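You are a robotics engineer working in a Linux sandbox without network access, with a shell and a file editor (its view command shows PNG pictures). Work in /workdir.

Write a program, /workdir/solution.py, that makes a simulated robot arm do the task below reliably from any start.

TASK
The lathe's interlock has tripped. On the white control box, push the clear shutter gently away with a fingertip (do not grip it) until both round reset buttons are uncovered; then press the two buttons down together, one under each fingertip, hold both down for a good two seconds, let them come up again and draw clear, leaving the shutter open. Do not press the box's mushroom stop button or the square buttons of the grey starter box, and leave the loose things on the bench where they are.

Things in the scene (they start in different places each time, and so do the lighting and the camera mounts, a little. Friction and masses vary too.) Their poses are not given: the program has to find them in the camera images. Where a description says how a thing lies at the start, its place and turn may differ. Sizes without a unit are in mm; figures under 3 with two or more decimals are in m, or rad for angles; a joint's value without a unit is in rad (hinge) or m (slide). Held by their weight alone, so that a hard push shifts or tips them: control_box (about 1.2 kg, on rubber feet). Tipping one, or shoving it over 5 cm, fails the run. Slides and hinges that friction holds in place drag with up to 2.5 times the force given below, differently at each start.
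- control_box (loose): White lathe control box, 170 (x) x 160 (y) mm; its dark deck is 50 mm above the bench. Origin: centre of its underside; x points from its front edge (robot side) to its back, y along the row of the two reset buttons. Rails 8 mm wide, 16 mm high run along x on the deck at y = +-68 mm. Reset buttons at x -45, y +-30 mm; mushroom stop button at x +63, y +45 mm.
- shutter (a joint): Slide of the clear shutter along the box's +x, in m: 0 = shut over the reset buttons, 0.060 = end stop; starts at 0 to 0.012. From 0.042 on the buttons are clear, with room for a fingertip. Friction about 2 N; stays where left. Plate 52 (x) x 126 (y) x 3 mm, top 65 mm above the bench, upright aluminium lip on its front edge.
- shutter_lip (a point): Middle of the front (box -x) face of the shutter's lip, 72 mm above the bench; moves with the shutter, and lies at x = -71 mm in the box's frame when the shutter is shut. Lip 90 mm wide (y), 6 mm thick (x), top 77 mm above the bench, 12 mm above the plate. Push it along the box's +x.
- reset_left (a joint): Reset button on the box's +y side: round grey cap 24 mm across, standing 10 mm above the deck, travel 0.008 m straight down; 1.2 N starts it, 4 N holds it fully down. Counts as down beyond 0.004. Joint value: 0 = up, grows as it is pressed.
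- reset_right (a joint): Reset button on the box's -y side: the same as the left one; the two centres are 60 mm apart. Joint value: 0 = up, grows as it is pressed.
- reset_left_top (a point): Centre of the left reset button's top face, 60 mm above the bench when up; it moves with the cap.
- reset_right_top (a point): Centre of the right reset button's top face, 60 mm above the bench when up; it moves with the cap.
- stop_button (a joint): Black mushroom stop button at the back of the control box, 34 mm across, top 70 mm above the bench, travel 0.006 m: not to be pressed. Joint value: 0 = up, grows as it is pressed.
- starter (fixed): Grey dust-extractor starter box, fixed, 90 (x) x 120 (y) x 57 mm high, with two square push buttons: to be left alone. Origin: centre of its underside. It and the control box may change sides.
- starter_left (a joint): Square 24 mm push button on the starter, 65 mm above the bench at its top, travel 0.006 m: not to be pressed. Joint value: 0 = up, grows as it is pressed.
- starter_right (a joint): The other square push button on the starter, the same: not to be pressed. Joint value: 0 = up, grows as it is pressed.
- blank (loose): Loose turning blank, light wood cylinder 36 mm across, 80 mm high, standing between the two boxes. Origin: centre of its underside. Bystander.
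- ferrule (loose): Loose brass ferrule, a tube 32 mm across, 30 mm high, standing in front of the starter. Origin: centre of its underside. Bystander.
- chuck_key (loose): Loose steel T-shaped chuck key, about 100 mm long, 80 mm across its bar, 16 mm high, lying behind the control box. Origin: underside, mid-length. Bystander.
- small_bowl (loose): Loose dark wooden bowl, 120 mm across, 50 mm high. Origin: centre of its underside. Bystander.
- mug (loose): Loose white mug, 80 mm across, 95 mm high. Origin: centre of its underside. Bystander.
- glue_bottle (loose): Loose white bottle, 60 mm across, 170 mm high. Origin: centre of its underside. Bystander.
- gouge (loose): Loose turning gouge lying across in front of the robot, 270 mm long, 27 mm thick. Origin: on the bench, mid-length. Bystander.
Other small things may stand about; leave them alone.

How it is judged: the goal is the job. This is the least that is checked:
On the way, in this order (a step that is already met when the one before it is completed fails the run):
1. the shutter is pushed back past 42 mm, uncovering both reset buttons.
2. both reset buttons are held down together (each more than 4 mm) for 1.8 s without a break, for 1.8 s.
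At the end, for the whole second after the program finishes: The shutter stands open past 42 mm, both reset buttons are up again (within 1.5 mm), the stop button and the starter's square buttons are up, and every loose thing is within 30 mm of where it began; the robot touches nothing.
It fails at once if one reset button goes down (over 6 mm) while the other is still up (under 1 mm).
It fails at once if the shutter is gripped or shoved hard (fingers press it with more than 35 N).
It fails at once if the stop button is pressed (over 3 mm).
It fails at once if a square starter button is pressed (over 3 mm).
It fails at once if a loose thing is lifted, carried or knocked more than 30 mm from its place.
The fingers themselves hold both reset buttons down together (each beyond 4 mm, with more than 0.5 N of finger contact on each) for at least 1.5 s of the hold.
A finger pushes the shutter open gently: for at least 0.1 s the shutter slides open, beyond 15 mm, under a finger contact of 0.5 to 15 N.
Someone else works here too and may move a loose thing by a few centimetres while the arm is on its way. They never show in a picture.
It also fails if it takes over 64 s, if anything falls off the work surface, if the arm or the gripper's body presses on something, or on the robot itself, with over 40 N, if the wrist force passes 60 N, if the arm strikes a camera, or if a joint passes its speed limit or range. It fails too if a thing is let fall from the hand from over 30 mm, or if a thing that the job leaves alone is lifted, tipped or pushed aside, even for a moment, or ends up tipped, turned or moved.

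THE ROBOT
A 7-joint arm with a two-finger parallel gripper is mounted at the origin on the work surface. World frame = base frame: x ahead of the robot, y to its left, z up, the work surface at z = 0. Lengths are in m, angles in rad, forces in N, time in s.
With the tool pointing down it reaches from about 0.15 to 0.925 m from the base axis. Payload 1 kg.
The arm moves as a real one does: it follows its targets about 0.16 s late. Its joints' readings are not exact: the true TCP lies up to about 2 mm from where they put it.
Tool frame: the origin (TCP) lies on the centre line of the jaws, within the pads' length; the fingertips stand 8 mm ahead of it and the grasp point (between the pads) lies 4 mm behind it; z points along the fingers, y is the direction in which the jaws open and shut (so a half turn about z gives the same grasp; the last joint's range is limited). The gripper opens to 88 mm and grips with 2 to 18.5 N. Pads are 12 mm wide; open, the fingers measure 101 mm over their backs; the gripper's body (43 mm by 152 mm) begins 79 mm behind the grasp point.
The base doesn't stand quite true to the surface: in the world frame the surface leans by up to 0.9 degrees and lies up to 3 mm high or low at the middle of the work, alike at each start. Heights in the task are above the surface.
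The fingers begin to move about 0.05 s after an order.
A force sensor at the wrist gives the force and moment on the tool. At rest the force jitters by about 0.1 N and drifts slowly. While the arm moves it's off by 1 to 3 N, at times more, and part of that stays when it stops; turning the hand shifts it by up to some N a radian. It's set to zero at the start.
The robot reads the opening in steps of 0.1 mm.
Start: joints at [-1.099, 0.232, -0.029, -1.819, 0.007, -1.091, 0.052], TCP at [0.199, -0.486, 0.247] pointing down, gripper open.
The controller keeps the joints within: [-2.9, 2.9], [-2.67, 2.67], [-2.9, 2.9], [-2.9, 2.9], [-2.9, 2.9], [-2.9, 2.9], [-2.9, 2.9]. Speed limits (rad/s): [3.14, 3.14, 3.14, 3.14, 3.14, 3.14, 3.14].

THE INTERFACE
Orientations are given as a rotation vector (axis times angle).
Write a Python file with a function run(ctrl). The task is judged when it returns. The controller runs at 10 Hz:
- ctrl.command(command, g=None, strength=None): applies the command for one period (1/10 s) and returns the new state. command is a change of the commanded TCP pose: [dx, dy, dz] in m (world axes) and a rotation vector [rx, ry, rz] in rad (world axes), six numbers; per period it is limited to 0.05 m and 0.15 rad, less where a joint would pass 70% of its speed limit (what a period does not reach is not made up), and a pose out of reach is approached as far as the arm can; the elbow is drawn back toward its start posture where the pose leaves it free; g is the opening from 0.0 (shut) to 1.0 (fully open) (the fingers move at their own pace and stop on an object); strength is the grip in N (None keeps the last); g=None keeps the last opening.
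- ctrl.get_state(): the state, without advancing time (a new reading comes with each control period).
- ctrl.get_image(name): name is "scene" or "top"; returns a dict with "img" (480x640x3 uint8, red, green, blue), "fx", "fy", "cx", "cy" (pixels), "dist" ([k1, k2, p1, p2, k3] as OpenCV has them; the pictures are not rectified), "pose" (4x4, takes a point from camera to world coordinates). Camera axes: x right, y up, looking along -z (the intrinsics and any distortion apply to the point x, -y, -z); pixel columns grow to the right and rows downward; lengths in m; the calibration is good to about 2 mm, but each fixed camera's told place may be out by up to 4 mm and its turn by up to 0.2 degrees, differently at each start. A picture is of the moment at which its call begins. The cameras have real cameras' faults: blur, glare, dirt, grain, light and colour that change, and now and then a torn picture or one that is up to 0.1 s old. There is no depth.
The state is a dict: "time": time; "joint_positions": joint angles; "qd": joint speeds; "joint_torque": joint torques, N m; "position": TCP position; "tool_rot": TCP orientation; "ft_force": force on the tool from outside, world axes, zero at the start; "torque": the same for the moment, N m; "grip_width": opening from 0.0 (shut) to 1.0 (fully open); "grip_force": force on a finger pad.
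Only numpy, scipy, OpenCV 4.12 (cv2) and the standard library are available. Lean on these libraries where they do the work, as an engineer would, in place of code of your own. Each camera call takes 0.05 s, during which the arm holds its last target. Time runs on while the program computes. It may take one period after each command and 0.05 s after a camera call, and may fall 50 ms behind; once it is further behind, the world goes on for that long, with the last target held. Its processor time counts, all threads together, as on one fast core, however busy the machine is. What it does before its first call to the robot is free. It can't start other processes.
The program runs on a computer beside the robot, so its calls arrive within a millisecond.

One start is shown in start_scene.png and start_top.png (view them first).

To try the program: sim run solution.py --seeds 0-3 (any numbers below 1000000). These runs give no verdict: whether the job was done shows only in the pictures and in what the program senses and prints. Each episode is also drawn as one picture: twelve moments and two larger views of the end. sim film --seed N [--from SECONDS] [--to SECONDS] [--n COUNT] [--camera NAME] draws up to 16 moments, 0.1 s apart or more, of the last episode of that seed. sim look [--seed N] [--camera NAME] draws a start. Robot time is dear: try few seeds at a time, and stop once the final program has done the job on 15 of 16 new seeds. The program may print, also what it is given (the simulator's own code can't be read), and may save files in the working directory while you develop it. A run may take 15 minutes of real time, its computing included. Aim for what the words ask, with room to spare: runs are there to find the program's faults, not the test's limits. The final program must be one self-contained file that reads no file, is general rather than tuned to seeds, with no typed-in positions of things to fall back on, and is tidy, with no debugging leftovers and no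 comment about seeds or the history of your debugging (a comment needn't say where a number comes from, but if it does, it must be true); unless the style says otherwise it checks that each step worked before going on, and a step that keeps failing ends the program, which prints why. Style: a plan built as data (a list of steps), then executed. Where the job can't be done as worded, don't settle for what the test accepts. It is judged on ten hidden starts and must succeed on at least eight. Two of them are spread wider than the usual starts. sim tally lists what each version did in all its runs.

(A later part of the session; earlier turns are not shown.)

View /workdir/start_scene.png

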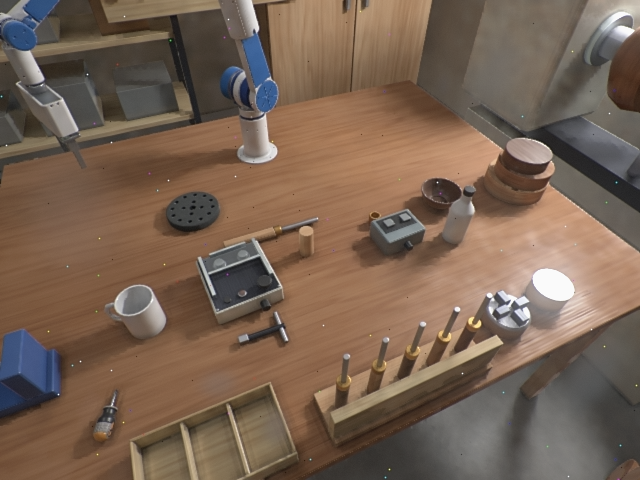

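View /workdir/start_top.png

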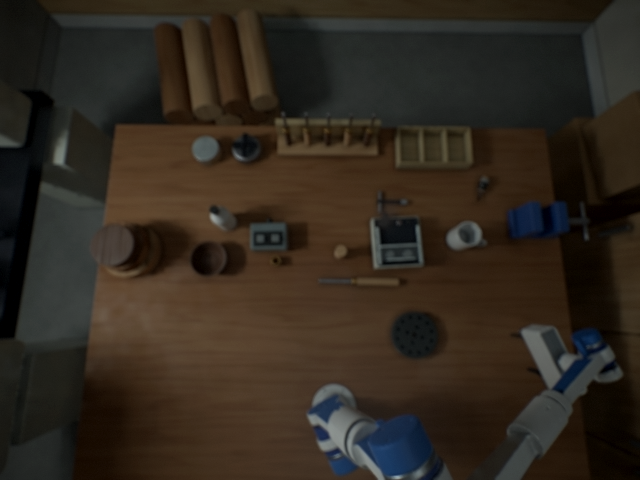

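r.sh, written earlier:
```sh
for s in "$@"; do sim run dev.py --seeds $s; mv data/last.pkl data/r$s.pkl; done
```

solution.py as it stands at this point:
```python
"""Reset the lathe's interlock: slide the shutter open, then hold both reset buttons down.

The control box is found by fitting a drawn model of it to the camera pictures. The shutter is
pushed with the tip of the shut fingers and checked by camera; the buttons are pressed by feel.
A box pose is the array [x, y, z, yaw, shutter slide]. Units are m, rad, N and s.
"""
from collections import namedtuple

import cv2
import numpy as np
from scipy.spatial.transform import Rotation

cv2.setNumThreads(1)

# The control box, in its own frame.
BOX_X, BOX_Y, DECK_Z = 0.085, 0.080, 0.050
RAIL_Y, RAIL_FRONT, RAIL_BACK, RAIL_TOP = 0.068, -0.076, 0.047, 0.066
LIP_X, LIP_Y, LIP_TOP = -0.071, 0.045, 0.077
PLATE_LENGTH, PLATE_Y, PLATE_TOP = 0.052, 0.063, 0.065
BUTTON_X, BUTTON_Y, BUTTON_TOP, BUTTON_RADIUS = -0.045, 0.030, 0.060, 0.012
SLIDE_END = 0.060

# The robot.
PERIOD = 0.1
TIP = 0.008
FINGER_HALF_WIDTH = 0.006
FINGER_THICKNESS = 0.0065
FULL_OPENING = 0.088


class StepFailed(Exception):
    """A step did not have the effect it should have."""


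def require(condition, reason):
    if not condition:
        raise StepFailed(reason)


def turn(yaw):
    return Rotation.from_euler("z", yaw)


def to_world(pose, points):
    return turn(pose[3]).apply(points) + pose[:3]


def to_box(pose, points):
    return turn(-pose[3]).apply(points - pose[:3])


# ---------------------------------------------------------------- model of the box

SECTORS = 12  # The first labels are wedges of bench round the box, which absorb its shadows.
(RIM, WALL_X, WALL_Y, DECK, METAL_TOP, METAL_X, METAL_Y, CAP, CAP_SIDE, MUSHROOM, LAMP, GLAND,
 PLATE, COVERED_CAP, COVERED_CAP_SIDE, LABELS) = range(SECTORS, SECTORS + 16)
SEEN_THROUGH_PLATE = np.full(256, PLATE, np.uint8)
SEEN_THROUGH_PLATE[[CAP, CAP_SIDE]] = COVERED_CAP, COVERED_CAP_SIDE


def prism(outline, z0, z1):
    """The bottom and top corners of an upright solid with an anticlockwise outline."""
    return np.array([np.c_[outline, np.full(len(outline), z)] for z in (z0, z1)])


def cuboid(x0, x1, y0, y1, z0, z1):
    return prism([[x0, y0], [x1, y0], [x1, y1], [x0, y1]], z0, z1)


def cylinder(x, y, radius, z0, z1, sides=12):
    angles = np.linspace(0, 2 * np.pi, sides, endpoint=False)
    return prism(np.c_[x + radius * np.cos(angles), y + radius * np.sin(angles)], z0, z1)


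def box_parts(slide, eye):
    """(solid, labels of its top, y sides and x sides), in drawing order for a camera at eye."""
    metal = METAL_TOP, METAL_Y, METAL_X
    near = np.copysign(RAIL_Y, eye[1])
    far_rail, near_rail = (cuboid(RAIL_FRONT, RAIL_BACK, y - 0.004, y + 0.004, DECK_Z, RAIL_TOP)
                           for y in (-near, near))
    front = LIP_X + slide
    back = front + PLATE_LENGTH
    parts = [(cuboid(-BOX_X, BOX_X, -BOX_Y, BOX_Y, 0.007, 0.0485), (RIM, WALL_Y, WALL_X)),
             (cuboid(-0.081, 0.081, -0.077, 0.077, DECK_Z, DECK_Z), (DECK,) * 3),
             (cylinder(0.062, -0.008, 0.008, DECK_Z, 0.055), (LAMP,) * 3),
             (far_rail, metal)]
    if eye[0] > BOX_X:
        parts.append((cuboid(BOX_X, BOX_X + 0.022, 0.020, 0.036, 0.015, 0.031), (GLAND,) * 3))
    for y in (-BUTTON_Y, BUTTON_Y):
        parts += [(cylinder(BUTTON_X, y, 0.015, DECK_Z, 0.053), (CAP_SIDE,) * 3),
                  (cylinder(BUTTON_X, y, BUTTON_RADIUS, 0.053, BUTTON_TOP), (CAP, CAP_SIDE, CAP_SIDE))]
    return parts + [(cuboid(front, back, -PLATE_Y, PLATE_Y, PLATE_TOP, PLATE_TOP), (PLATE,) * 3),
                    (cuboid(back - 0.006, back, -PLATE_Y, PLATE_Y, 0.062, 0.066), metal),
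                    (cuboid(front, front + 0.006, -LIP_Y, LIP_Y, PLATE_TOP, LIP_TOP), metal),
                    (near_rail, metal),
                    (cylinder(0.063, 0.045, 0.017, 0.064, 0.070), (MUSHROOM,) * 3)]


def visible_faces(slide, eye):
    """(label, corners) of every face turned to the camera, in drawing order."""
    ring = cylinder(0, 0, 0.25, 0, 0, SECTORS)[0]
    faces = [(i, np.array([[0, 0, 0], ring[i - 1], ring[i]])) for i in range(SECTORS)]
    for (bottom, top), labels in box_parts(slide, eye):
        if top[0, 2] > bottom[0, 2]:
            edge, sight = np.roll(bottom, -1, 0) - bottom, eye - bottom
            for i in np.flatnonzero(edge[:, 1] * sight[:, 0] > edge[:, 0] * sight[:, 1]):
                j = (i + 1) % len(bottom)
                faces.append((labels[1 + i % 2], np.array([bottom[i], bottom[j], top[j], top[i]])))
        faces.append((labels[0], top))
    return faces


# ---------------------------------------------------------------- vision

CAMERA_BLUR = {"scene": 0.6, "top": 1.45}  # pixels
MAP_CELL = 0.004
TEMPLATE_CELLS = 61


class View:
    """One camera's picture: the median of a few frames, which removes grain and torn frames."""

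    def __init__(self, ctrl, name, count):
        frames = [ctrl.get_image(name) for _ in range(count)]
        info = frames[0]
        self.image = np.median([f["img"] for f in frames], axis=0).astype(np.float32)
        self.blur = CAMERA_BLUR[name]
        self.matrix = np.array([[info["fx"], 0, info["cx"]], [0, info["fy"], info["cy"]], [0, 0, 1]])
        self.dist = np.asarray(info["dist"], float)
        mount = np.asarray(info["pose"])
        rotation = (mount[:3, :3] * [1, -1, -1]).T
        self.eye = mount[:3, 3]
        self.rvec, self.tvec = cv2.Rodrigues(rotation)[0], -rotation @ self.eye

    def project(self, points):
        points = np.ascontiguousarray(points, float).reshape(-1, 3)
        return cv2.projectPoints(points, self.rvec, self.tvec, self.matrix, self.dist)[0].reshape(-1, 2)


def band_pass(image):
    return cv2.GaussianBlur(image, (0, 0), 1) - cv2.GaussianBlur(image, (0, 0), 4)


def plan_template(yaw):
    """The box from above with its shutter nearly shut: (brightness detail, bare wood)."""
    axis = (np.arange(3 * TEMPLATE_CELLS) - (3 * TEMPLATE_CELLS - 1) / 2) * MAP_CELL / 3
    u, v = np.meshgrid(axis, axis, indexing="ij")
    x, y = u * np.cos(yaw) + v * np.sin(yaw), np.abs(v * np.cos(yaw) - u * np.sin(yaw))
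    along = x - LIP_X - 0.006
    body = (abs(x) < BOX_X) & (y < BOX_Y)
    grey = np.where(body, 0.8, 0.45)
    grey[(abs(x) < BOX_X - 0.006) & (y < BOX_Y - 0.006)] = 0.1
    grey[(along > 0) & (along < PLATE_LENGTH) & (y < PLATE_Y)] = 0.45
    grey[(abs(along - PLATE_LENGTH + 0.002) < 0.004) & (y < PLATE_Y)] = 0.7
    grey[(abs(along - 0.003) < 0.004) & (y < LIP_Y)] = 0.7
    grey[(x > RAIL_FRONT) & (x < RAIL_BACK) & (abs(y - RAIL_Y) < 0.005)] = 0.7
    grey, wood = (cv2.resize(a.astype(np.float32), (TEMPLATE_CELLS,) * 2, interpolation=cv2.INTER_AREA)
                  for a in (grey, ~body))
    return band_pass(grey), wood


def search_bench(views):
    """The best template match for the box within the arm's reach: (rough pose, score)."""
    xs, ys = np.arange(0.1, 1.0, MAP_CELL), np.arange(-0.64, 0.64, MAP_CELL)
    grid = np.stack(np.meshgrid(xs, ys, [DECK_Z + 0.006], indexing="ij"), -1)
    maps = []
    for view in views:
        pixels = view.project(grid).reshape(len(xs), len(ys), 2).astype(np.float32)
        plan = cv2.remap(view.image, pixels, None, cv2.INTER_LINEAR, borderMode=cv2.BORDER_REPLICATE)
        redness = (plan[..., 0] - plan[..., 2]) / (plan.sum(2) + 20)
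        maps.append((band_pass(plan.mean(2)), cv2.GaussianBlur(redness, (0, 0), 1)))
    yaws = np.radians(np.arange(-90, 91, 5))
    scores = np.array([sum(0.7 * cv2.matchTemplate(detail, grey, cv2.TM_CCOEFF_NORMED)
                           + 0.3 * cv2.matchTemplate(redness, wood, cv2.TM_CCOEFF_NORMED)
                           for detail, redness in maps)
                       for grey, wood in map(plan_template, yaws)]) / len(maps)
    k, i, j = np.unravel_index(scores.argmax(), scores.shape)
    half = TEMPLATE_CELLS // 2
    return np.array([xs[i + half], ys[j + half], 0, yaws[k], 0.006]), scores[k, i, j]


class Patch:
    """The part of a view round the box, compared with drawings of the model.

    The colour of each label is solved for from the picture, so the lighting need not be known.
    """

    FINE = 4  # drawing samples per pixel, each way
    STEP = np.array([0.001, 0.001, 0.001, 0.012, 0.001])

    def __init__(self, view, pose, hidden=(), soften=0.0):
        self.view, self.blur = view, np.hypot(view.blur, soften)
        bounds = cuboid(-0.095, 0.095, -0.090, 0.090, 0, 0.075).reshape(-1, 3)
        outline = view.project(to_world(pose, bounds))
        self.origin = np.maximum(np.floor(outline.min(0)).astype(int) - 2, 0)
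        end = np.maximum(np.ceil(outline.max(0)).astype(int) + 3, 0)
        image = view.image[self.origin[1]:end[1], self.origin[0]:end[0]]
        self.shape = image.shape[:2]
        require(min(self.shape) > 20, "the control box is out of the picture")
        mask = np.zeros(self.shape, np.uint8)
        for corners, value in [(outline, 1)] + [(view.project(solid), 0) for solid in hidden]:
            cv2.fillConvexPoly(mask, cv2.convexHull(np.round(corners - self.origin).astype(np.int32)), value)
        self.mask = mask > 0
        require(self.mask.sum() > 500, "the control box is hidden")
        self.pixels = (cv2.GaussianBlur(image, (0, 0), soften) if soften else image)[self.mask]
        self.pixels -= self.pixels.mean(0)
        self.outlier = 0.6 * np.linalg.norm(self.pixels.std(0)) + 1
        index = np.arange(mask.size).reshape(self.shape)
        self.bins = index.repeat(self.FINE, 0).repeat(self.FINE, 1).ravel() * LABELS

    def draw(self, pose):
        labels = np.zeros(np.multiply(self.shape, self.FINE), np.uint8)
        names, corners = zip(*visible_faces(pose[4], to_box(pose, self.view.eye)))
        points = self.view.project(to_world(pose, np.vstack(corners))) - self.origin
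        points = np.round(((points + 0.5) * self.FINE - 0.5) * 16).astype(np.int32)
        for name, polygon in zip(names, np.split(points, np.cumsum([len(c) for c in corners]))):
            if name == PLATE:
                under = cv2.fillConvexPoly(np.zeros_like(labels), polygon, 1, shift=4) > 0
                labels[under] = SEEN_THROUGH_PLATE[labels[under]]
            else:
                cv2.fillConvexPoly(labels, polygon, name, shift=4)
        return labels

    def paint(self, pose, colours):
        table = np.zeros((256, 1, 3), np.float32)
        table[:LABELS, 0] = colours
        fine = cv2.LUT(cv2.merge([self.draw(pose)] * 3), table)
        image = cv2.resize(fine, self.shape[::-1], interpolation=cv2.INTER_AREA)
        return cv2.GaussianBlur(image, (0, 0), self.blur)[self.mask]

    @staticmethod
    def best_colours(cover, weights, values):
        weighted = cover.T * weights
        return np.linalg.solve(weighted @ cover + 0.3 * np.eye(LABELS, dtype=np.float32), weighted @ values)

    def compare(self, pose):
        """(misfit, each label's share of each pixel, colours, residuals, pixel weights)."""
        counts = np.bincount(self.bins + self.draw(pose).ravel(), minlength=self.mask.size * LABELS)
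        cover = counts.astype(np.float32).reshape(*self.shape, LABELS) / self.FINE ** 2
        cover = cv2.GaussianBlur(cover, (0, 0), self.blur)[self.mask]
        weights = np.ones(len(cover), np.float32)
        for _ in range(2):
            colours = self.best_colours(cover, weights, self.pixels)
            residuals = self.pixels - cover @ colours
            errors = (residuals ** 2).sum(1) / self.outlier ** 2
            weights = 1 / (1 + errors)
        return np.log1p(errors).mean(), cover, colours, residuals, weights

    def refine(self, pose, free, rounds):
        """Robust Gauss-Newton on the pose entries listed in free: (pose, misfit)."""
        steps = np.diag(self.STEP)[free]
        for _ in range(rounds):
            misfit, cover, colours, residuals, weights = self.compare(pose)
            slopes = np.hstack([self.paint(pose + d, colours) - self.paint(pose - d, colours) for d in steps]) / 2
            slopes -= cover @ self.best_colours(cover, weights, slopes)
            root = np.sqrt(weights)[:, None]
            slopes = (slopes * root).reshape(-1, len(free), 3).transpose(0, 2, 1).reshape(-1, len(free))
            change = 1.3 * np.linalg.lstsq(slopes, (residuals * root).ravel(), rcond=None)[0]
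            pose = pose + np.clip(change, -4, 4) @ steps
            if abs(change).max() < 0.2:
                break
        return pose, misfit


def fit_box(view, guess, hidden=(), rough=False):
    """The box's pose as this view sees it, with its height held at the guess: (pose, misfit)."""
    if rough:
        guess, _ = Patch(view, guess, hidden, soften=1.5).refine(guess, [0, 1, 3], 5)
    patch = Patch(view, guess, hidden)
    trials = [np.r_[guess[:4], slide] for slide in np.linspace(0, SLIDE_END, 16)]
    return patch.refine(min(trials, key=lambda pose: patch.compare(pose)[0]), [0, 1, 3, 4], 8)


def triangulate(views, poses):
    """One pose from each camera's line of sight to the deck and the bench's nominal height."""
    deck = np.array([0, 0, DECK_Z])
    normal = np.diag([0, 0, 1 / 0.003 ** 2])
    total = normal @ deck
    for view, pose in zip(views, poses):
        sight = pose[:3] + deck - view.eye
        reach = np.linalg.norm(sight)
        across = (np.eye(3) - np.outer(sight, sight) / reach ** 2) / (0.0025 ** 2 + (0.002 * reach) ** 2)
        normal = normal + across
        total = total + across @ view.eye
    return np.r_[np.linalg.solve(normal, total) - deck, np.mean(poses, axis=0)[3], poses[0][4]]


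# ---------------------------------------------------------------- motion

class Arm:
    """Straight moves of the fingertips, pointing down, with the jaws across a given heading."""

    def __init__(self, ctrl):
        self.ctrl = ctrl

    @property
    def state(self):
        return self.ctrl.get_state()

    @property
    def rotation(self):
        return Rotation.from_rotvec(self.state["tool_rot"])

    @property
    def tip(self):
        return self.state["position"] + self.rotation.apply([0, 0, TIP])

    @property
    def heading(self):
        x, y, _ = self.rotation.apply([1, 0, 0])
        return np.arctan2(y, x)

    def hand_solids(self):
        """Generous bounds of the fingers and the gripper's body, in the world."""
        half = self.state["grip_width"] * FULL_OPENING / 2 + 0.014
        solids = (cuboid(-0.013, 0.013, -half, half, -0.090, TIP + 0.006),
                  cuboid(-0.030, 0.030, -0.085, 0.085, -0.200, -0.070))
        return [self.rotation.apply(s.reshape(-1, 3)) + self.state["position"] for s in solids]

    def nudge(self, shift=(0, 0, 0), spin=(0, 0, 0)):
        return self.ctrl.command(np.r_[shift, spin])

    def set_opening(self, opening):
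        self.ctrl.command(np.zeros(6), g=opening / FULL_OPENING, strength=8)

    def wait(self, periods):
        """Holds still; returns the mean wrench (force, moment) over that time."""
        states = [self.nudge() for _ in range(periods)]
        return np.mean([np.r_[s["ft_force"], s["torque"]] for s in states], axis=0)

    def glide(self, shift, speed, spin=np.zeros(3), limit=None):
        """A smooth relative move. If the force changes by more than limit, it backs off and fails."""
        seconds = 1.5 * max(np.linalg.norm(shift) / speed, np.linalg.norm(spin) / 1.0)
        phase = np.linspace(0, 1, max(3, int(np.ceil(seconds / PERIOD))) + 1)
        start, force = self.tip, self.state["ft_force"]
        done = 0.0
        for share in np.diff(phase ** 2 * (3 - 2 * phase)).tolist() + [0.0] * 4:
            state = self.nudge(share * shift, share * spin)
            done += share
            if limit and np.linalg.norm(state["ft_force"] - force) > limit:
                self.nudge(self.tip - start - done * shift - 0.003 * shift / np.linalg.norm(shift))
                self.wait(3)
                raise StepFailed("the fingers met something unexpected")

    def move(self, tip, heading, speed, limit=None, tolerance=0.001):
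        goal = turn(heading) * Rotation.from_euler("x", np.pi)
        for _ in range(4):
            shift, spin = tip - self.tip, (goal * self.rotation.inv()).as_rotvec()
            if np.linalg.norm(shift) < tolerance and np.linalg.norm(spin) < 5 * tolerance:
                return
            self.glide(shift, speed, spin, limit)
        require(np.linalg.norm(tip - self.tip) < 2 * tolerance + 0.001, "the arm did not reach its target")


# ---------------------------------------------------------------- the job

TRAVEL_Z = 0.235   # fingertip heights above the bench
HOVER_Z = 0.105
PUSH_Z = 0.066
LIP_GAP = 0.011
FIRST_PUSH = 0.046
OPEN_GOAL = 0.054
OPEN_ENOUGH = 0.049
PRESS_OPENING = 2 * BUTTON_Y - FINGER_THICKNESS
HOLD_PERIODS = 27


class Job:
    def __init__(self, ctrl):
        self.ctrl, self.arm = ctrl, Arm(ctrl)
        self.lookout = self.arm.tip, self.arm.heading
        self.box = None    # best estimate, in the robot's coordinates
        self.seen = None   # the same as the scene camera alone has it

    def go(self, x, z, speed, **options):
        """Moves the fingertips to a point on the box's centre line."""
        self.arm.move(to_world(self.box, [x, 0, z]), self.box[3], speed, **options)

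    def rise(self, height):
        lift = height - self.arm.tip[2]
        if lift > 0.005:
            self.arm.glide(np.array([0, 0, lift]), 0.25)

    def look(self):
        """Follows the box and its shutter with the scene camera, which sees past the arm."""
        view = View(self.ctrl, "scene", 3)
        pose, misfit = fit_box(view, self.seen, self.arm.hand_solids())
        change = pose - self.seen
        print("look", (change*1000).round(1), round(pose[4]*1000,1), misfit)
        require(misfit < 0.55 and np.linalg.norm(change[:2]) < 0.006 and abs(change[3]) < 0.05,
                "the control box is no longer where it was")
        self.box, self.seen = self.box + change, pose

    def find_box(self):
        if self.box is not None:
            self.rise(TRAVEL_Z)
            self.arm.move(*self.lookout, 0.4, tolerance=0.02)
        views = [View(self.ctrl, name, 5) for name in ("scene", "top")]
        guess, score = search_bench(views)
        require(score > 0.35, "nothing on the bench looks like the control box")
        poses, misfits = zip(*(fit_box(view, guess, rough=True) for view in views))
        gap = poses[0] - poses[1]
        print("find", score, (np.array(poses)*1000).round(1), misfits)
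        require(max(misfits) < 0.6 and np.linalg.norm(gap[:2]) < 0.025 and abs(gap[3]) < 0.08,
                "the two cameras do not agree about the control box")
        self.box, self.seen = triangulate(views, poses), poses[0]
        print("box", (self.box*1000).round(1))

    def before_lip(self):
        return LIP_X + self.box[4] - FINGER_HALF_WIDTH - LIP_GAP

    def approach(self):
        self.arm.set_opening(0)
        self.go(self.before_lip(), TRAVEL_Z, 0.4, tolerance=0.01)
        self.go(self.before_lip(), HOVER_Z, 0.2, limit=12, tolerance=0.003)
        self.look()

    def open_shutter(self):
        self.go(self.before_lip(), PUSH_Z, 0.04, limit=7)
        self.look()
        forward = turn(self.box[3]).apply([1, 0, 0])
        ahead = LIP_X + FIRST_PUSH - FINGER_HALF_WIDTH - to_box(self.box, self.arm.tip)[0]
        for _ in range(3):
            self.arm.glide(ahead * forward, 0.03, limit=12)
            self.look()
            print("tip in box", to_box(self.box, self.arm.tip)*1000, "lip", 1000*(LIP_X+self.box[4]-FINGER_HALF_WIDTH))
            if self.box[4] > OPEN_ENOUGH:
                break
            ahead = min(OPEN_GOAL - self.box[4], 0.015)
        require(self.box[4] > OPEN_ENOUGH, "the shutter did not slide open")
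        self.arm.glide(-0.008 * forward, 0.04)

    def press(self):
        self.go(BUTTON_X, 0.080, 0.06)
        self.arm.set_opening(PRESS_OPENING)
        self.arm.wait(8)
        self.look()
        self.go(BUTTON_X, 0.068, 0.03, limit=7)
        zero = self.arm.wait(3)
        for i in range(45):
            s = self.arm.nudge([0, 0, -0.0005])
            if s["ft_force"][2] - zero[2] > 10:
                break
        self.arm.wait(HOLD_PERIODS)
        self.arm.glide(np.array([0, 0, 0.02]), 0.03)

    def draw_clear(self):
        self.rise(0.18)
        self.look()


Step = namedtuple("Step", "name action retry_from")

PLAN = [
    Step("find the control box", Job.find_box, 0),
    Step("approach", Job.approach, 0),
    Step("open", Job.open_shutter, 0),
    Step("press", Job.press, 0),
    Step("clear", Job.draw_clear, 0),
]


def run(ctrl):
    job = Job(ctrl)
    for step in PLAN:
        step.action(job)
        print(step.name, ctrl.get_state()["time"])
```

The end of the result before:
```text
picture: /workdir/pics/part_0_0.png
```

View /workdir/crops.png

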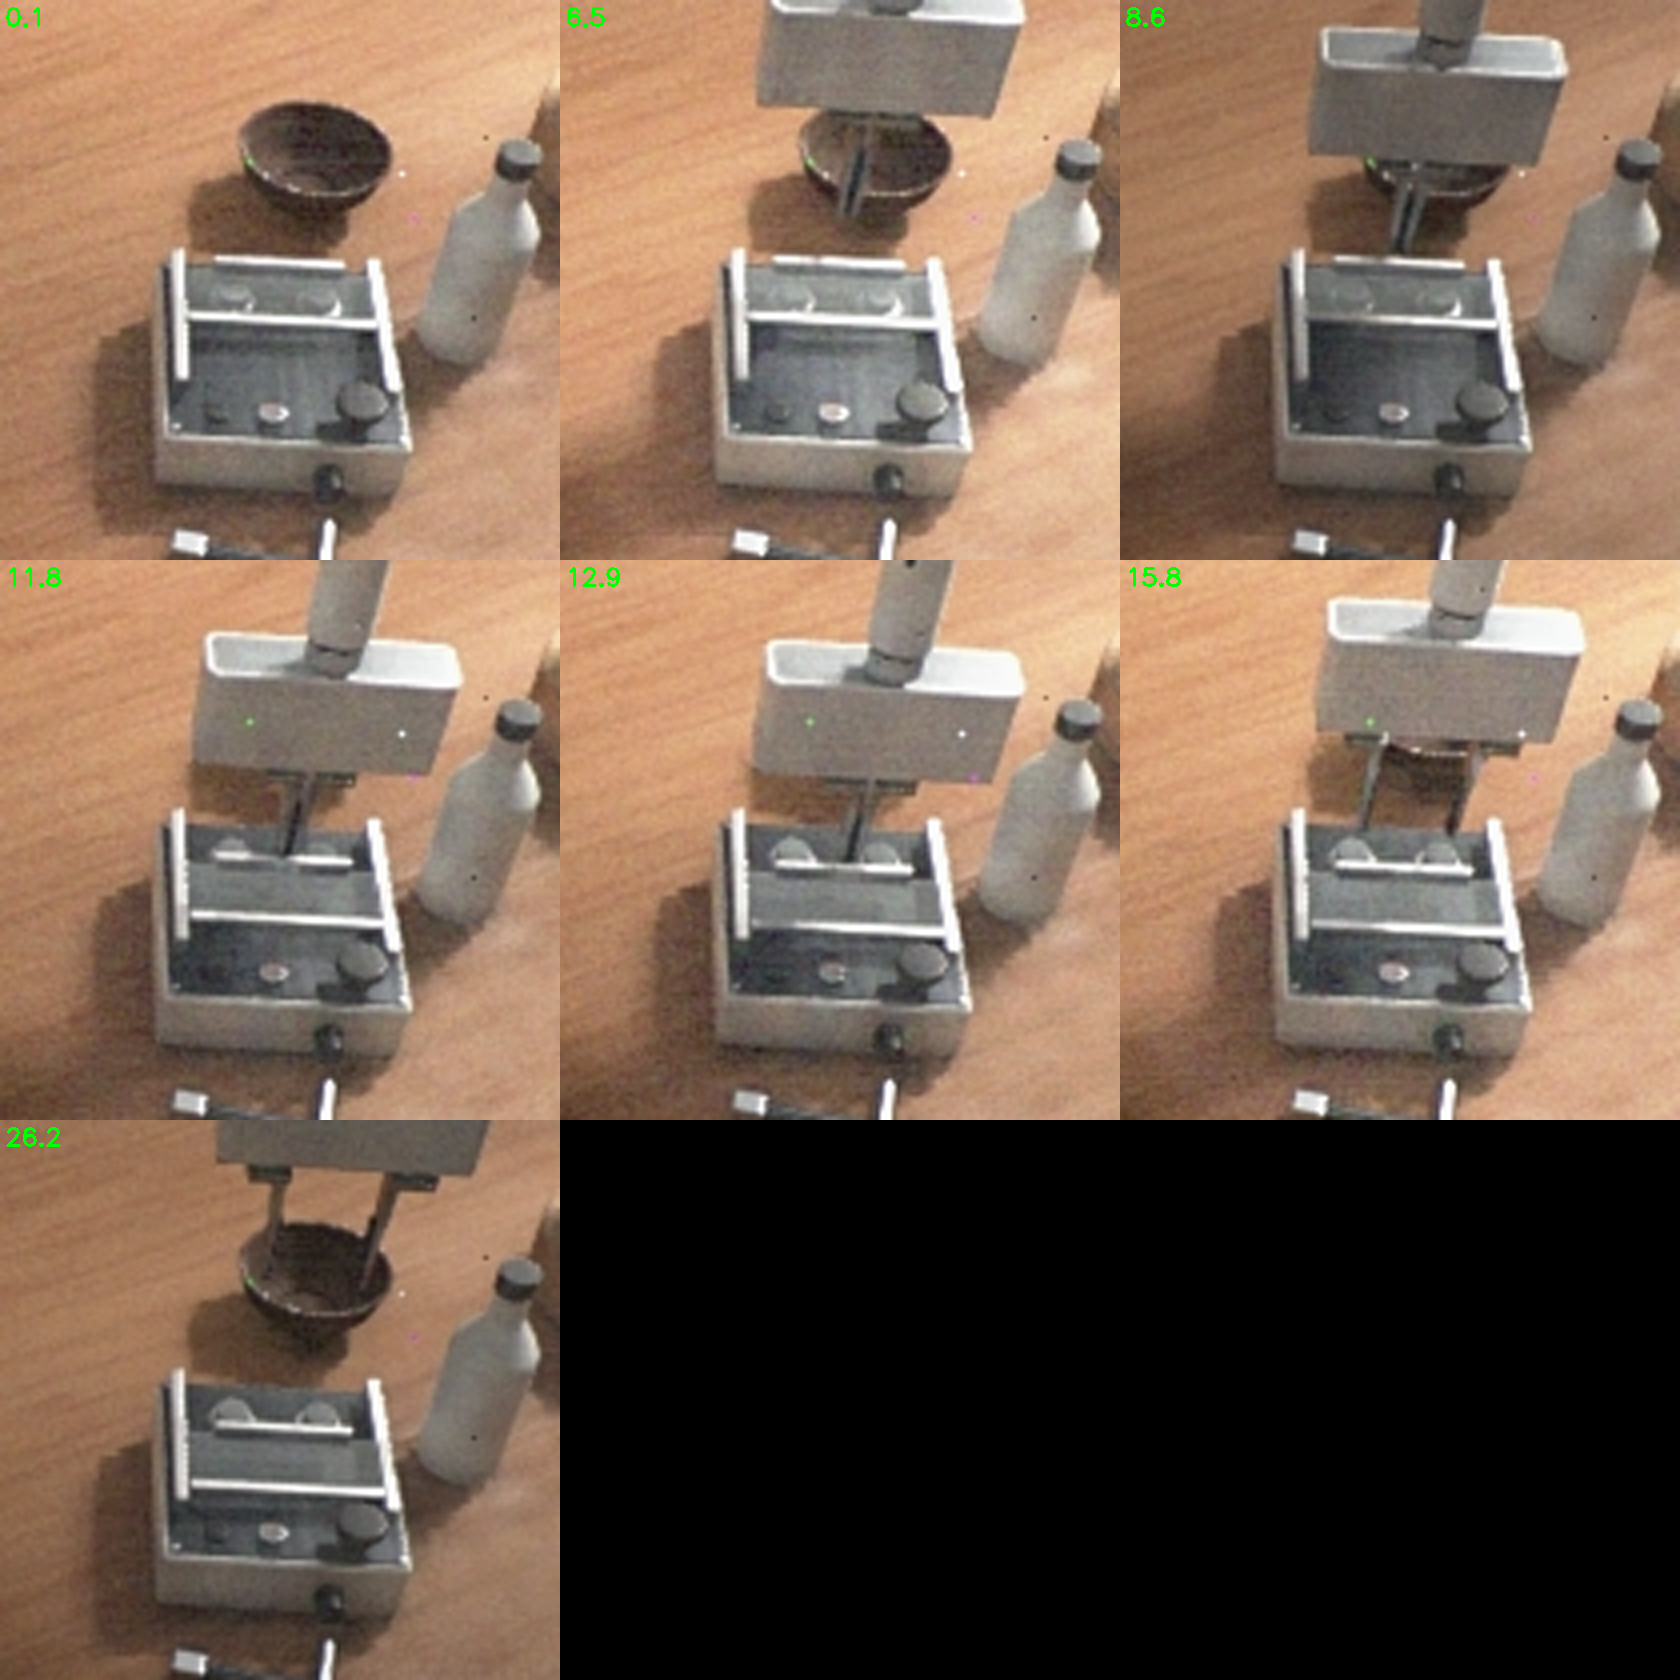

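```bash
cd /workdir; cat > t2.py <<'E'
import os;os.environ['OPENBLAS_NUM_THREADS']='1'
import pickle
from solution import *
np.set_printoptions(suppress=True,precision=2,linewidth=200)
class C:
    def __init__(s,d):s.d=d;s.i=0
    def get_image(s,n):s.i+=1;return s.d[n][s.i%5]
res=pickle.load(open('res.pkl','rb'));rng=np.random.default_rng(0)
for s in range(12):
    v=View(C(pickle.load(open(f'data/s{s}.pkl','rb'))),'scene',3)
    p,m=fit_box(v,res[s,0]);out=[]
    for k in range(14):
        a=rng.uniform(0,6.28) if k>3 else p[3]+k*np.pi/2;r=rng.uniform(.01,.045)
        g=p+[r*np.cos(a),r*np.sin(a),0,rng.normal()*.05*(k>3),0]
        q,mm=fit_box(v,g)
        out.append((mm,np.linalg.norm((q-g)[:2])*1e3,np.linalg.norm((q-p)[:2])*1e3))
    out=np.array(out);w=out[out[:,2]>3]
    print(s,'%.2f'%m,'wrong min misfit %.2f'%w[:,0].min(),'not flagged by shift:',w[w[:,1]<6][:,[0,1]].ravel())
E
python3 t2.py
```

```text
0 0.38 wrong min misfit 0.50 not flagged by shift: [0.57 3.95 0.57 2.92 0.5  1.62 0.59 2.48 0.65 3.06 0.59 4.93 0.64 2.44 0.59 4.53 0.69 3.31]
1 0.19 wrong min misfit 0.39 not flagged by shift: [0.58 5.01 0.55 5.95 0.43 5.48 0.56 5.49 0.56 4.95]
2 0.19 wrong min misfit 0.36 not flagged by shift: [0.58 3.71 0.55 3.92 0.47 1.75 0.5  3.7  0.48 2.14 0.36 4.81 0.59 2.67 0.59 4.47 0.61 5.31 0.67 2.74 0.71 5.04]
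3 0.24 wrong min misfit 0.50 not flagged by shift: [0.58 0.98 0.62 5.34 0.55 2.71 0.52 5.78 0.6  2.91 0.58 4.09 0.55 5.03 0.63 3.4  0.57 2.8  0.5  2.21]
4 0.23 wrong min misfit 0.32 not flagged by shift: [0.37 5.44 0.43 2.7  0.55 4.91 0.56 5.28 0.43 0.98 0.42 5.64]
5 0.30 wrong min misfit 0.46 not flagged by shift: [0.6  4.18 0.61 2.05 0.53 0.42 0.69 5.48 0.52 3.24 0.61 4.14 0.6  4.57]
6 0.33 wrong min misfit 0.39 not flagged by shift: [0.58 5.38 0.63 5.46]
7 0.24 wrong min misfit 0.41 not flagged by shift: [0.48 5.6  0.52 4.66 0.41 4.66 0.44 0.96 0.53 2.95 0.6  4.45 0.49 4.16 0.51 4.4 ]
8 0.35 wrong min misfit 0.42 not flagged by shift: [0.62 5.89 0.57 3.73 0.5  5.32 0.59 0.74 0.71 0.14 0.77 5.86]
9 0.27 wrong min misfit 0.36 not flagged by shift: [0.61 2.32 0.58 5.28 0.63 3.62 0.58 2.   0.58 2.41 0.57 3.04]
10 0.23 wrong min misfit 0.49 not flagged by shift: [0.59 4.76 0.5  5.35 0.62 3.3  0.6  4.85 0.49 3.33 0.59 4.95 0.61 3.53]
11 0.29 wrong min misfit 0.42 not flagged by shift: [0.61 0.58 0.56 3.42 0.56 0.64 0.57 5.68 0.55 4.75]
```

```bash
cd /workdir; python3 - <<'E'
s=open('solution.py').read()
s=s.replace('''def triangulate(''','''def drift(before, after, pose, hidden):
    """How many pixels the box's picture has shifted from one view to a later one."""
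    patch, reach = Patch(before, pose, hidden), 32
    (left, top), (height, width) = patch.origin, patch.shape
    old = band_pass(before.image.mean(2))[top:top + height, left:left + width]
    new = np.pad(band_pass(after.image.mean(2)), reach)[top:top + height + 2 * reach, left:left + width + 2 * reach]
    scores = cv2.matchTemplate(new, old * patch.mask, cv2.TM_CCORR)
    return np.linalg.norm(np.subtract(cv2.minMaxLoc(scores)[3], reach))


def triangulate(''')
s=s.replace('''def plan_template(yaw):
    """The box from above with its shutter nearly shut: (brightness detail, bare wood)."""''','''def plan_template(yaw, slide):
    """The box as seen from straight above: (brightness detail, bare wood)."""''')
s=s.replace("along = x - LIP_X - 0.006","along = x - LIP_X - slide")
s=s.replace("def search_bench(views):","def search_bench(views, slides):")
s=s.replace('''    yaws = np.radians(np.arange(-90, 91, 5))
''','''    trials = [(yaw, slide) for yaw in np.radians(np.arange(-90, 91, 5)) for slide in slides]
''')
s=s.replace("for grey, wood in map(plan_template, yaws)])","for grey, wood in starmap(plan_template, trials)])")
s=s.replace("0, yaws[k], 0.006])","0, *trials[k]])")
s=s.replace("import namedtuple\n","import namedtuple\nfrom itertools import starmap\n")
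s=s[:s.index("# ---------------------------------------------------------------- the job")]+'''# ---------------------------------------------------------------- the job

TRAVEL_Z = 0.235  # fingertip heights above the bench
HOVER_Z = 0.105
PUSH_Z = 0.066
CLEAR_Z = 0.180

LIP_GAP = 0.011      # room left before the lip while the fingers come down
FIRST_PUSH = 0.046   # short of the end stop even if the cameras are well out
OPEN_GOAL = 0.054
OPEN_ENOUGH = 0.049

CREEP = 0.0005       # per period
CHECK_DEPTH = 0.004
TOUCH_LOAD = 1.0
BOTH_LOAD = 3.9      # at CHECK_DEPTH one button pushes back with 2.6 N, two with 5.2 N
BOTTOM_LOAD = 8.5    # two buttons fully down push back with 8 N
HOLD_TIME = 2.5


class Job:
    """The actions of the plan, and what they have learned about the box."""

    def __init__(self, ctrl):
        self.ctrl, self.arm = ctrl, Arm(ctrl)
        self.lookout = self.arm.tip, self.arm.heading
        self.box = None     # best estimate of the pose, in the robot's coordinates
        self.seen = None    # the pose as the scene camera alone has it
        self.view = None    # the scene camera's latest view
        self.unloaded = 0.0  # upward wrist force with the fingers free

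    def go(self, x, z, speed, **options):
        """Moves the fingertips to a point over the box's centre line."""
        self.arm.move(to_world(self.box, [x, 0, z]), self.box[3], speed, **options)

    def rise(self, height):
        lift = height - self.arm.tip[2]
        if lift > 0.005:
            self.arm.glide(np.array([0, 0, lift]), 0.2)

    def look(self):
        """Follows the box and its shutter with the scene camera, which sees past the arm."""
        view, hand = View(self.ctrl, "scene", 3), self.arm.hand_solids()
        require(drift(self.view, view, self.seen, hand) < 2.5, "the control box has been moved")
        pose, misfit = fit_box(view, self.seen, hand)
        change = pose - self.seen
        print("look", (change*1000).round(1), round(pose[4]*1000,1), misfit) #DEV
        require(misfit < MAX_MISFIT and np.linalg.norm(change[:2]) < 0.006 and abs(change[3]) < 0.05,
                "the control box no longer looks as it did")
        self.box, self.seen, self.view = self.box + change, pose, view

    def before_lip(self):
        return LIP_X + self.box[4] - FINGER_HALF_WIDTH - LIP_GAP

    def load(self, periods=0):
        """The upward force on the fingers: now, or its mean while holding still."""
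        force = self.arm.wait(periods) if periods else self.arm.state["ft_force"]
        return force[2] - self.unloaded

    def creep(self, load, floor):
        """Sinks slowly until the fingers bear the load (True) or reach the height floor (False)."""
        for _ in range(int((self.arm.tip[2] - floor) / CREEP) + 15):
            if self.load() > load:
                return True
            if self.arm.tip[2] < floor:
                break
            self.arm.nudge([0, 0, -CREEP])
        return False

    def find_box(self):
        slides = [0.006]
        if self.box is not None:
            slides += [SLIDE_END / 2, OPEN_GOAL]
            self.rise(TRAVEL_Z)
            self.arm.move(*self.lookout, 0.5, tolerance=0.02)
        views = [View(self.ctrl, name, 5) for name in ("scene", "top")]
        guess, score = search_bench(views, slides)
        require(score > 0.35, "nothing on the bench looks like the control box")
        poses, misfits = zip(*(fit_box(view, guess, rough=True) for view in views))
        gap = poses[0] - poses[1]
        print("find", score, (np.array(poses)*1000).round(1).tolist(), misfits) #DEV
        require(max(misfits) < MAX_MISFIT and np.linalg.norm(gap[:2]) < 0.025 and abs(gap[3]) < 0.08,
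                "the two cameras do not agree about the control box")
        self.box, self.seen, self.view = triangulate(views, poses), poses[0], views[0]
        print("box", (self.box*1000).round(1)) #DEV

    def hover(self):
        self.arm.set_opening(0)
        self.go(self.before_lip(), TRAVEL_Z, 0.4, tolerance=0.01)
        self.go(self.before_lip(), HOVER_Z, 0.2, limit=12, tolerance=0.003)
        self.look()

    def open_shutter(self):
        if self.box[4] > OPEN_ENOUGH:
            return
        self.go(self.before_lip(), PUSH_Z, 0.04, limit=7)
        self.look()
        forward = turn(self.box[3]).apply([1, 0, 0])
        goal = FIRST_PUSH if self.box[4] < FIRST_PUSH - 0.006 else OPEN_GOAL
        ahead = LIP_X + goal - FINGER_HALF_WIDTH - to_box(self.box, self.arm.tip)[0]
        for _ in range(3):
            self.arm.glide(ahead * forward, 0.03, limit=12)
            self.look()
            if self.box[4] > OPEN_ENOUGH:
                break
            ahead = min(OPEN_GOAL - self.box[4], 0.012)
        require(self.box[4] > OPEN_ENOUGH, "the shutter did not slide open")
        # The fingers now lie against the lip, which tells where the box really is along its x.
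        error = to_box(self.box, self.arm.tip)[0] + FINGER_HALF_WIDTH - LIP_X - self.box[4]
        print("lip error", error*1000) #DEV
        require(abs(error) < 0.012, "the lip is not where the cameras put it")
        self.box[:3] += error * forward
        self.arm.glide(-0.008 * forward, 0.04)

    def straddle_buttons(self):
        self.go(BUTTON_X, BUTTON_TOP + 0.020, 0.06)
        opening = 2 * BUTTON_Y - FINGER_THICKNESS
        self.arm.set_opening(opening)
        self.arm.wait(6)
        require(abs(self.arm.opening - opening) < 0.002, "the fingers did not open to the buttons' spacing")
        self.look()
        self.go(BUTTON_X, BUTTON_TOP + 0.008, 0.03, limit=7)

    def press_buttons(self):
        self.unloaded = self.arm.wait(4)[2]
        expected = self.box[2] + BUTTON_TOP
        require(self.creep(TOUCH_LOAD, expected - 0.008), "the fingers did not meet the buttons")
        top = self.arm.tip[2]
        # Stop half way, so that one button is never pushed home without the other.
        require(not self.creep(BOTTOM_LOAD, top - CHECK_DEPTH + CREEP), "what the fingers met does not give way")
        half = self.load(4)
        print("top err %.1f half %.2f pad %.2f depth %.1f" % (1000*(top-expected), half, self.arm.state["grip_force"], 1000*(top-self.arm.tip[2]))) #DEV
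        require(half > BOTH_LOAD, "only one button is under a finger")
        require(self.creep(BOTTOM_LOAD, top - 0.011), "the buttons did not reach their stops")
        self.arm.wait(3)
        require(top - self.arm.tip[2] > 0.0055, "the buttons did not go right down")
        for _ in range(round(HOLD_TIME / (5 * PERIOD))):
            require(self.load(5) > 0.8 * BOTTOM_LOAD, "the buttons were not held down")
        print("hold %.2f pad %.2f depth %.1f" % (self.load(), self.arm.state["grip_force"], 1000*(top-self.arm.tip[2])), self.arm.state["ft_force"]) #DEV

    def draw_clear(self):
        self.arm.glide(np.array([0, 0, 0.020]), 0.03)
        self.rise(CLEAR_Z)
        require(self.arm.tip[2] > HOVER_Z and self.arm.state["grip_force"] < 0.3, "the hand is not clear")
        self.look()
        require(self.box[4] > FIRST_PUSH, "the shutter did not stay open")


# After a failure the plan goes back to the step numbered resume.
Step = namedtuple("Step", "name action resume")
PLAN = [
    Step("find the control box", Job.find_box, resume=0),
    Step("hover before the shutter's lip", Job.hover, resume=0),
    Step("push the shutter open", Job.open_shutter, resume=0),
    Step("set a fingertip over each button", Job.straddle_buttons, resume=0),
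    Step("press and hold both buttons", Job.press_buttons, resume=0),
    Step("release and draw clear", Job.draw_clear, resume=5),
]
MAX_FAILURES = 3   # of any one step
LAST_RETRY = 40.0  # a later start would not finish in time


def run(ctrl):
    job, failures, index = Job(ctrl), [0] * len(PLAN), 0
    while index < len(PLAN):
        step = PLAN[index]
        try:
            step.action(job)
            index += 1
        except StepFailed as reason:
            print(f"Could not {step.name}: {reason}.")
            failures[index] += 1
            if failures[index] == MAX_FAILURES or job.arm.state["time"] > LAST_RETRY:
                job.rise(CLEAR_Z)
                print("Giving up.")
                return
            index = step.resume
    print(f"Done: both buttons were held down and the shutter stands open at {job.box[4] * 1000:.0f} mm.")
'''
s=s.replace("TEMPLATE_CELLS = 61\n","TEMPLATE_CELLS = 61\nMAX_MISFIT = 0.6\n")
s=s.replace('''    def hand_solids(self):''','''    @property
    def opening(self):
        return self.state["grip_width"] * FULL_OPENING

    def hand_solids(self):''').replace('half = self.state["grip_width"] * FULL_OPENING / 2','half = self.opening / 2')
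s=s.replace('''        """Holds still; returns the mean wrench (force, moment) over that time."""
        states = [self.nudge() for _ in range(periods)]
        return np.mean([np.r_[s["ft_force"], s["torque"]] for s in states], axis=0)''','''        """Holds still; returns the mean wrist force over that time."""
        return np.mean([self.nudge()["ft_force"] for _ in range(periods)], axis=0)''')
open('solution.py','w').write(s)
E
cat > t3.py <<'E'
import os;os.environ['OPENBLAS_NUM_THREADS']='1'
import pickle,copy
from solution import *
class C:
    def __init__(s,d):s.d=d;s.i=0
    def get_image(s,n):s.i+=1;return s.d[n][s.i%5]
res=pickle.load(open('res.pkl','rb'));rng=np.random.default_rng(0)
for s in range(12):
    c=C(pickle.load(open(f'data/s{s}.pkl','rb')));v=View(c,'scene',2);w=View(c,'scene',2);o=[drift(v,w,res[s,0],())]
    for k in range(8):
        u=copy.copy(w);M=cv2.getRotationMatrix2D(tuple(v.project(res[s,0][:3])[0]),rng.normal()*8,1);a=rng.uniform(0,6.28);M[:,2]+=rng.uniform(6,20)*np.array([np.cos(a),np.sin(a)])
        u.image=cv2.warpAffine(w.image,M,(640,480));o.append(drift(v,u,res[s,0],()))
    print(s,np.round(o,1))
E
python3 t3.py; bash r.sh 1 6 8 11
```

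```text
0 [ 0.   6.1 18.4 14.6  7.1 20.  14.1  6.7 17.2]
1 [ 0.  20.6 14.9  7.1 11.2 20.  25.6 31.1 15.3]
2 [ 0.  27.5  7.2 15.   6.   7.6 15.5 10.  13.5]
3 [ 0.  10.8 21.3 14.6 32.6 16.  15.6  8.1 15.3]
4 [ 0.  18.2  8.1  8.6 16.6 14.   6.3 19.   7.8]
5 [ 0.  20.6 10.2  8.1 13.9  7.6 14.3 14.9 19.4]
6 [ 0.   6.4 18.4  7.1 16.1 19.1 12.  32.9 18. ]
7 [ 0.  11.  14.9 15.2 16.1  8.1  8.2 13.9 13.9]
8 [ 0.  21.1 14.  14.4  7.6 17.8 18.   6.4 12.5]
9 [ 0.  39.6  8.1 19.7  8.  17.  20.   6.4 23.1]
10 [ 0.  19.2 18.6  7.6 12.8 29.4  7.1 17.1  8.9]
11 [ 0.  24.1  6.4  8.1 19.2 20.1 16.  17.3 16.8]
seed 1: ran (28.43 s, 2.13 s of it while the program computed)
  peaks (forces smoothed over 0.04 s; joint_speed as a share of its limit): {'wrist_N': 13.13, 'joint_speed': 0.13}
  printed:
    find 0.5970908 [[617.5, -112.3, 0.0, 329.2, 8.3], [609.0, -106.3, 0.0, 324.6, 12.1]] (np.float32(0.1933959), np.float32(0.30328146))
    box [ 612.5 -109.1   -2.5  326.9    8.3]
    look [-0.1  0.1  0.  -0.1 -0.1] 8.2 0.18973425
    look [-0.  -0.   0.   0.2  0.1] 8.3 0.18548429
    look [-0.2 -0.1  0.   0.  39.2] 47.4 0.17276165
    look [0.  0.1 0.  0.5 6.2] 53.6 0.16195948
    lip error -0.675398836379272
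    look [-0.1 -0.1  0.   0.2  0.3] 53.9 0.18671298
    top err 1.2 half 5.30 pad 2.71 depth 4.7
    hold 11.90 pad 5.99 depth 7.7 [-3.62832605  2.67289357 11.93933977]
    look [-0.  -0.1  0.  -2.6  0. ] 53.9 0.19326952
    Done: both buttons were held down and the shutter stands open at 54 mm.
seed 1 drawn, picture: /workdir/pics/film_14_1.png
1 run
seed 6: ran (28.07 s, 2.07 s of it while the program computed)
  peaks (forces smoothed over 0.04 s; joint_speed as a share of its limit): {'wrist_N': 12.16, 'joint_speed': 0.2}
  printed:
    find 0.5896714 [[521.6, 233.6, 0.0, -23.5, 5.0], [524.7, 231.6, 0.0, -49.5, 1.6]] (np.float32(0.33206418), np.float32(0.12797396))
    box [523.7 231.9   0.8 -36.5   5. ]
    look [ 0.3 -0.1  0.   1.5 -0.1] 4.9 0.3488414
    look [-0.6  0.6  0.   5.8  0.4] 5.3 0.44327065
    look [-0.3 -0.   0.  -7.7 42.4] 47.7 0.43677253
    look [ 0.7 -0.   0.  -6.   4.7] 52.4 0.44493324
    lip error -0.6098262128652818
    look [ 1.2 -0.3  0.   1.  -0.8] 51.6 0.40749845
    top err 1.9 half 5.20 pad 2.58 depth 4.7
    hold 10.88 pad 5.41 depth 8.0 [-4.50991024 -1.3965501  10.95225204]
    look [-0.7 -0.   0.   3.8  1. ] 52.6 0.38084975
    Done: both buttons were held down and the shutter stands open at 53 mm.
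seed 6 drawn, picture: /workdir/pics/film_15_6.png
1 run
seed 8: ran (26.26 s, 1.71 s of it while the program computed)
  peaks (forces smoothed over 0.04 s; joint_speed as a share of its limit): {'wrist_N': 12.65, 'joint_speed': 0.2}
  printed:
    find 0.62687546 [[580.3, 216.2, 0.0, 482.6, 9.3], [576.4, 218.6, 0.0, 468.1, 7.9]] (np.float32(0.34956244), np.float32(0.18248491))
    box [577.7 218.2  -1.  475.3   9.3]
    look [-0.3  0.1  0.  -0.6  0.2] 9.5 0.34638962
    look [ 0.1 -0.3  0.   1.   0. ] 9.5 0.35792553
    look [-0.2  0.1  0.   3.3 40.6] 50.1 0.33679178
    lip error -3.793176309271583
    look [ 0.1  0.1  0.  -1.6 -0.1] 50.0 0.34012264
    top err 3.3 half 4.69 pad 2.55 depth 4.3
    hold 11.60 pad 5.99 depth 7.8 [-2.77146519 -0.32548197 11.8921369 ]
    look [ 0.2  0.   0.  -1.8 -0.2] 49.8 0.33907163
    Done: both buttons were held down and the shutter stands open at 50 mm.
seed 8 drawn, picture: /workdir/pics/film_16_8.png
1 run
seed 11: ran (27.95 s, 1.45 s of it while the program computed)
  peaks (forces smoothed over 0.04 s; joint_speed as a share of its limit): {'wrist_N': 12.4, 'joint_speed': 0.26}
  printed:
    find 0.5624274 [[546.4, 235.6, 0.0, -745.7, 1.1], [546.6, 233.7, 0.0, -770.0, -0.1]] (np.float32(0.28726697), np.float32(0.28435105))
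    box [ 5.467e+02  2.345e+02  2.000e-01 -7.579e+02  1.100e+00]
    look [-0.2 -0.1  0.   1.6  0.1] 1.2 0.28603148
    look [-0.1 -0.   0.   1.6 -0.1] 1.1 0.29181138
    look [ 0.1 -0.2  0.  -0.  42.2] 43.4 0.2710976
    look [ 0.1  0.   0.  -1.4  9.7] 53.1 0.28315583
    lip error 4.0142529911046525
    look [-0.  -0.   0.   1.1  0.4] 53.5 0.27097273
    top err 3.0 half 4.84 pad 2.48 depth 4.3
    hold 10.85 pad 5.52 depth 7.9 [-4.03338007 -1.09700986 11.01647503]
    look [ 0.1  0.1  0.  -0.9  0.1] 53.6 0.27223015
    Done: both buttons were held down and the shutter stands open at 54 mm.
seed 11 drawn, picture: /workdir/pics/film_17_11.png
1 run
```

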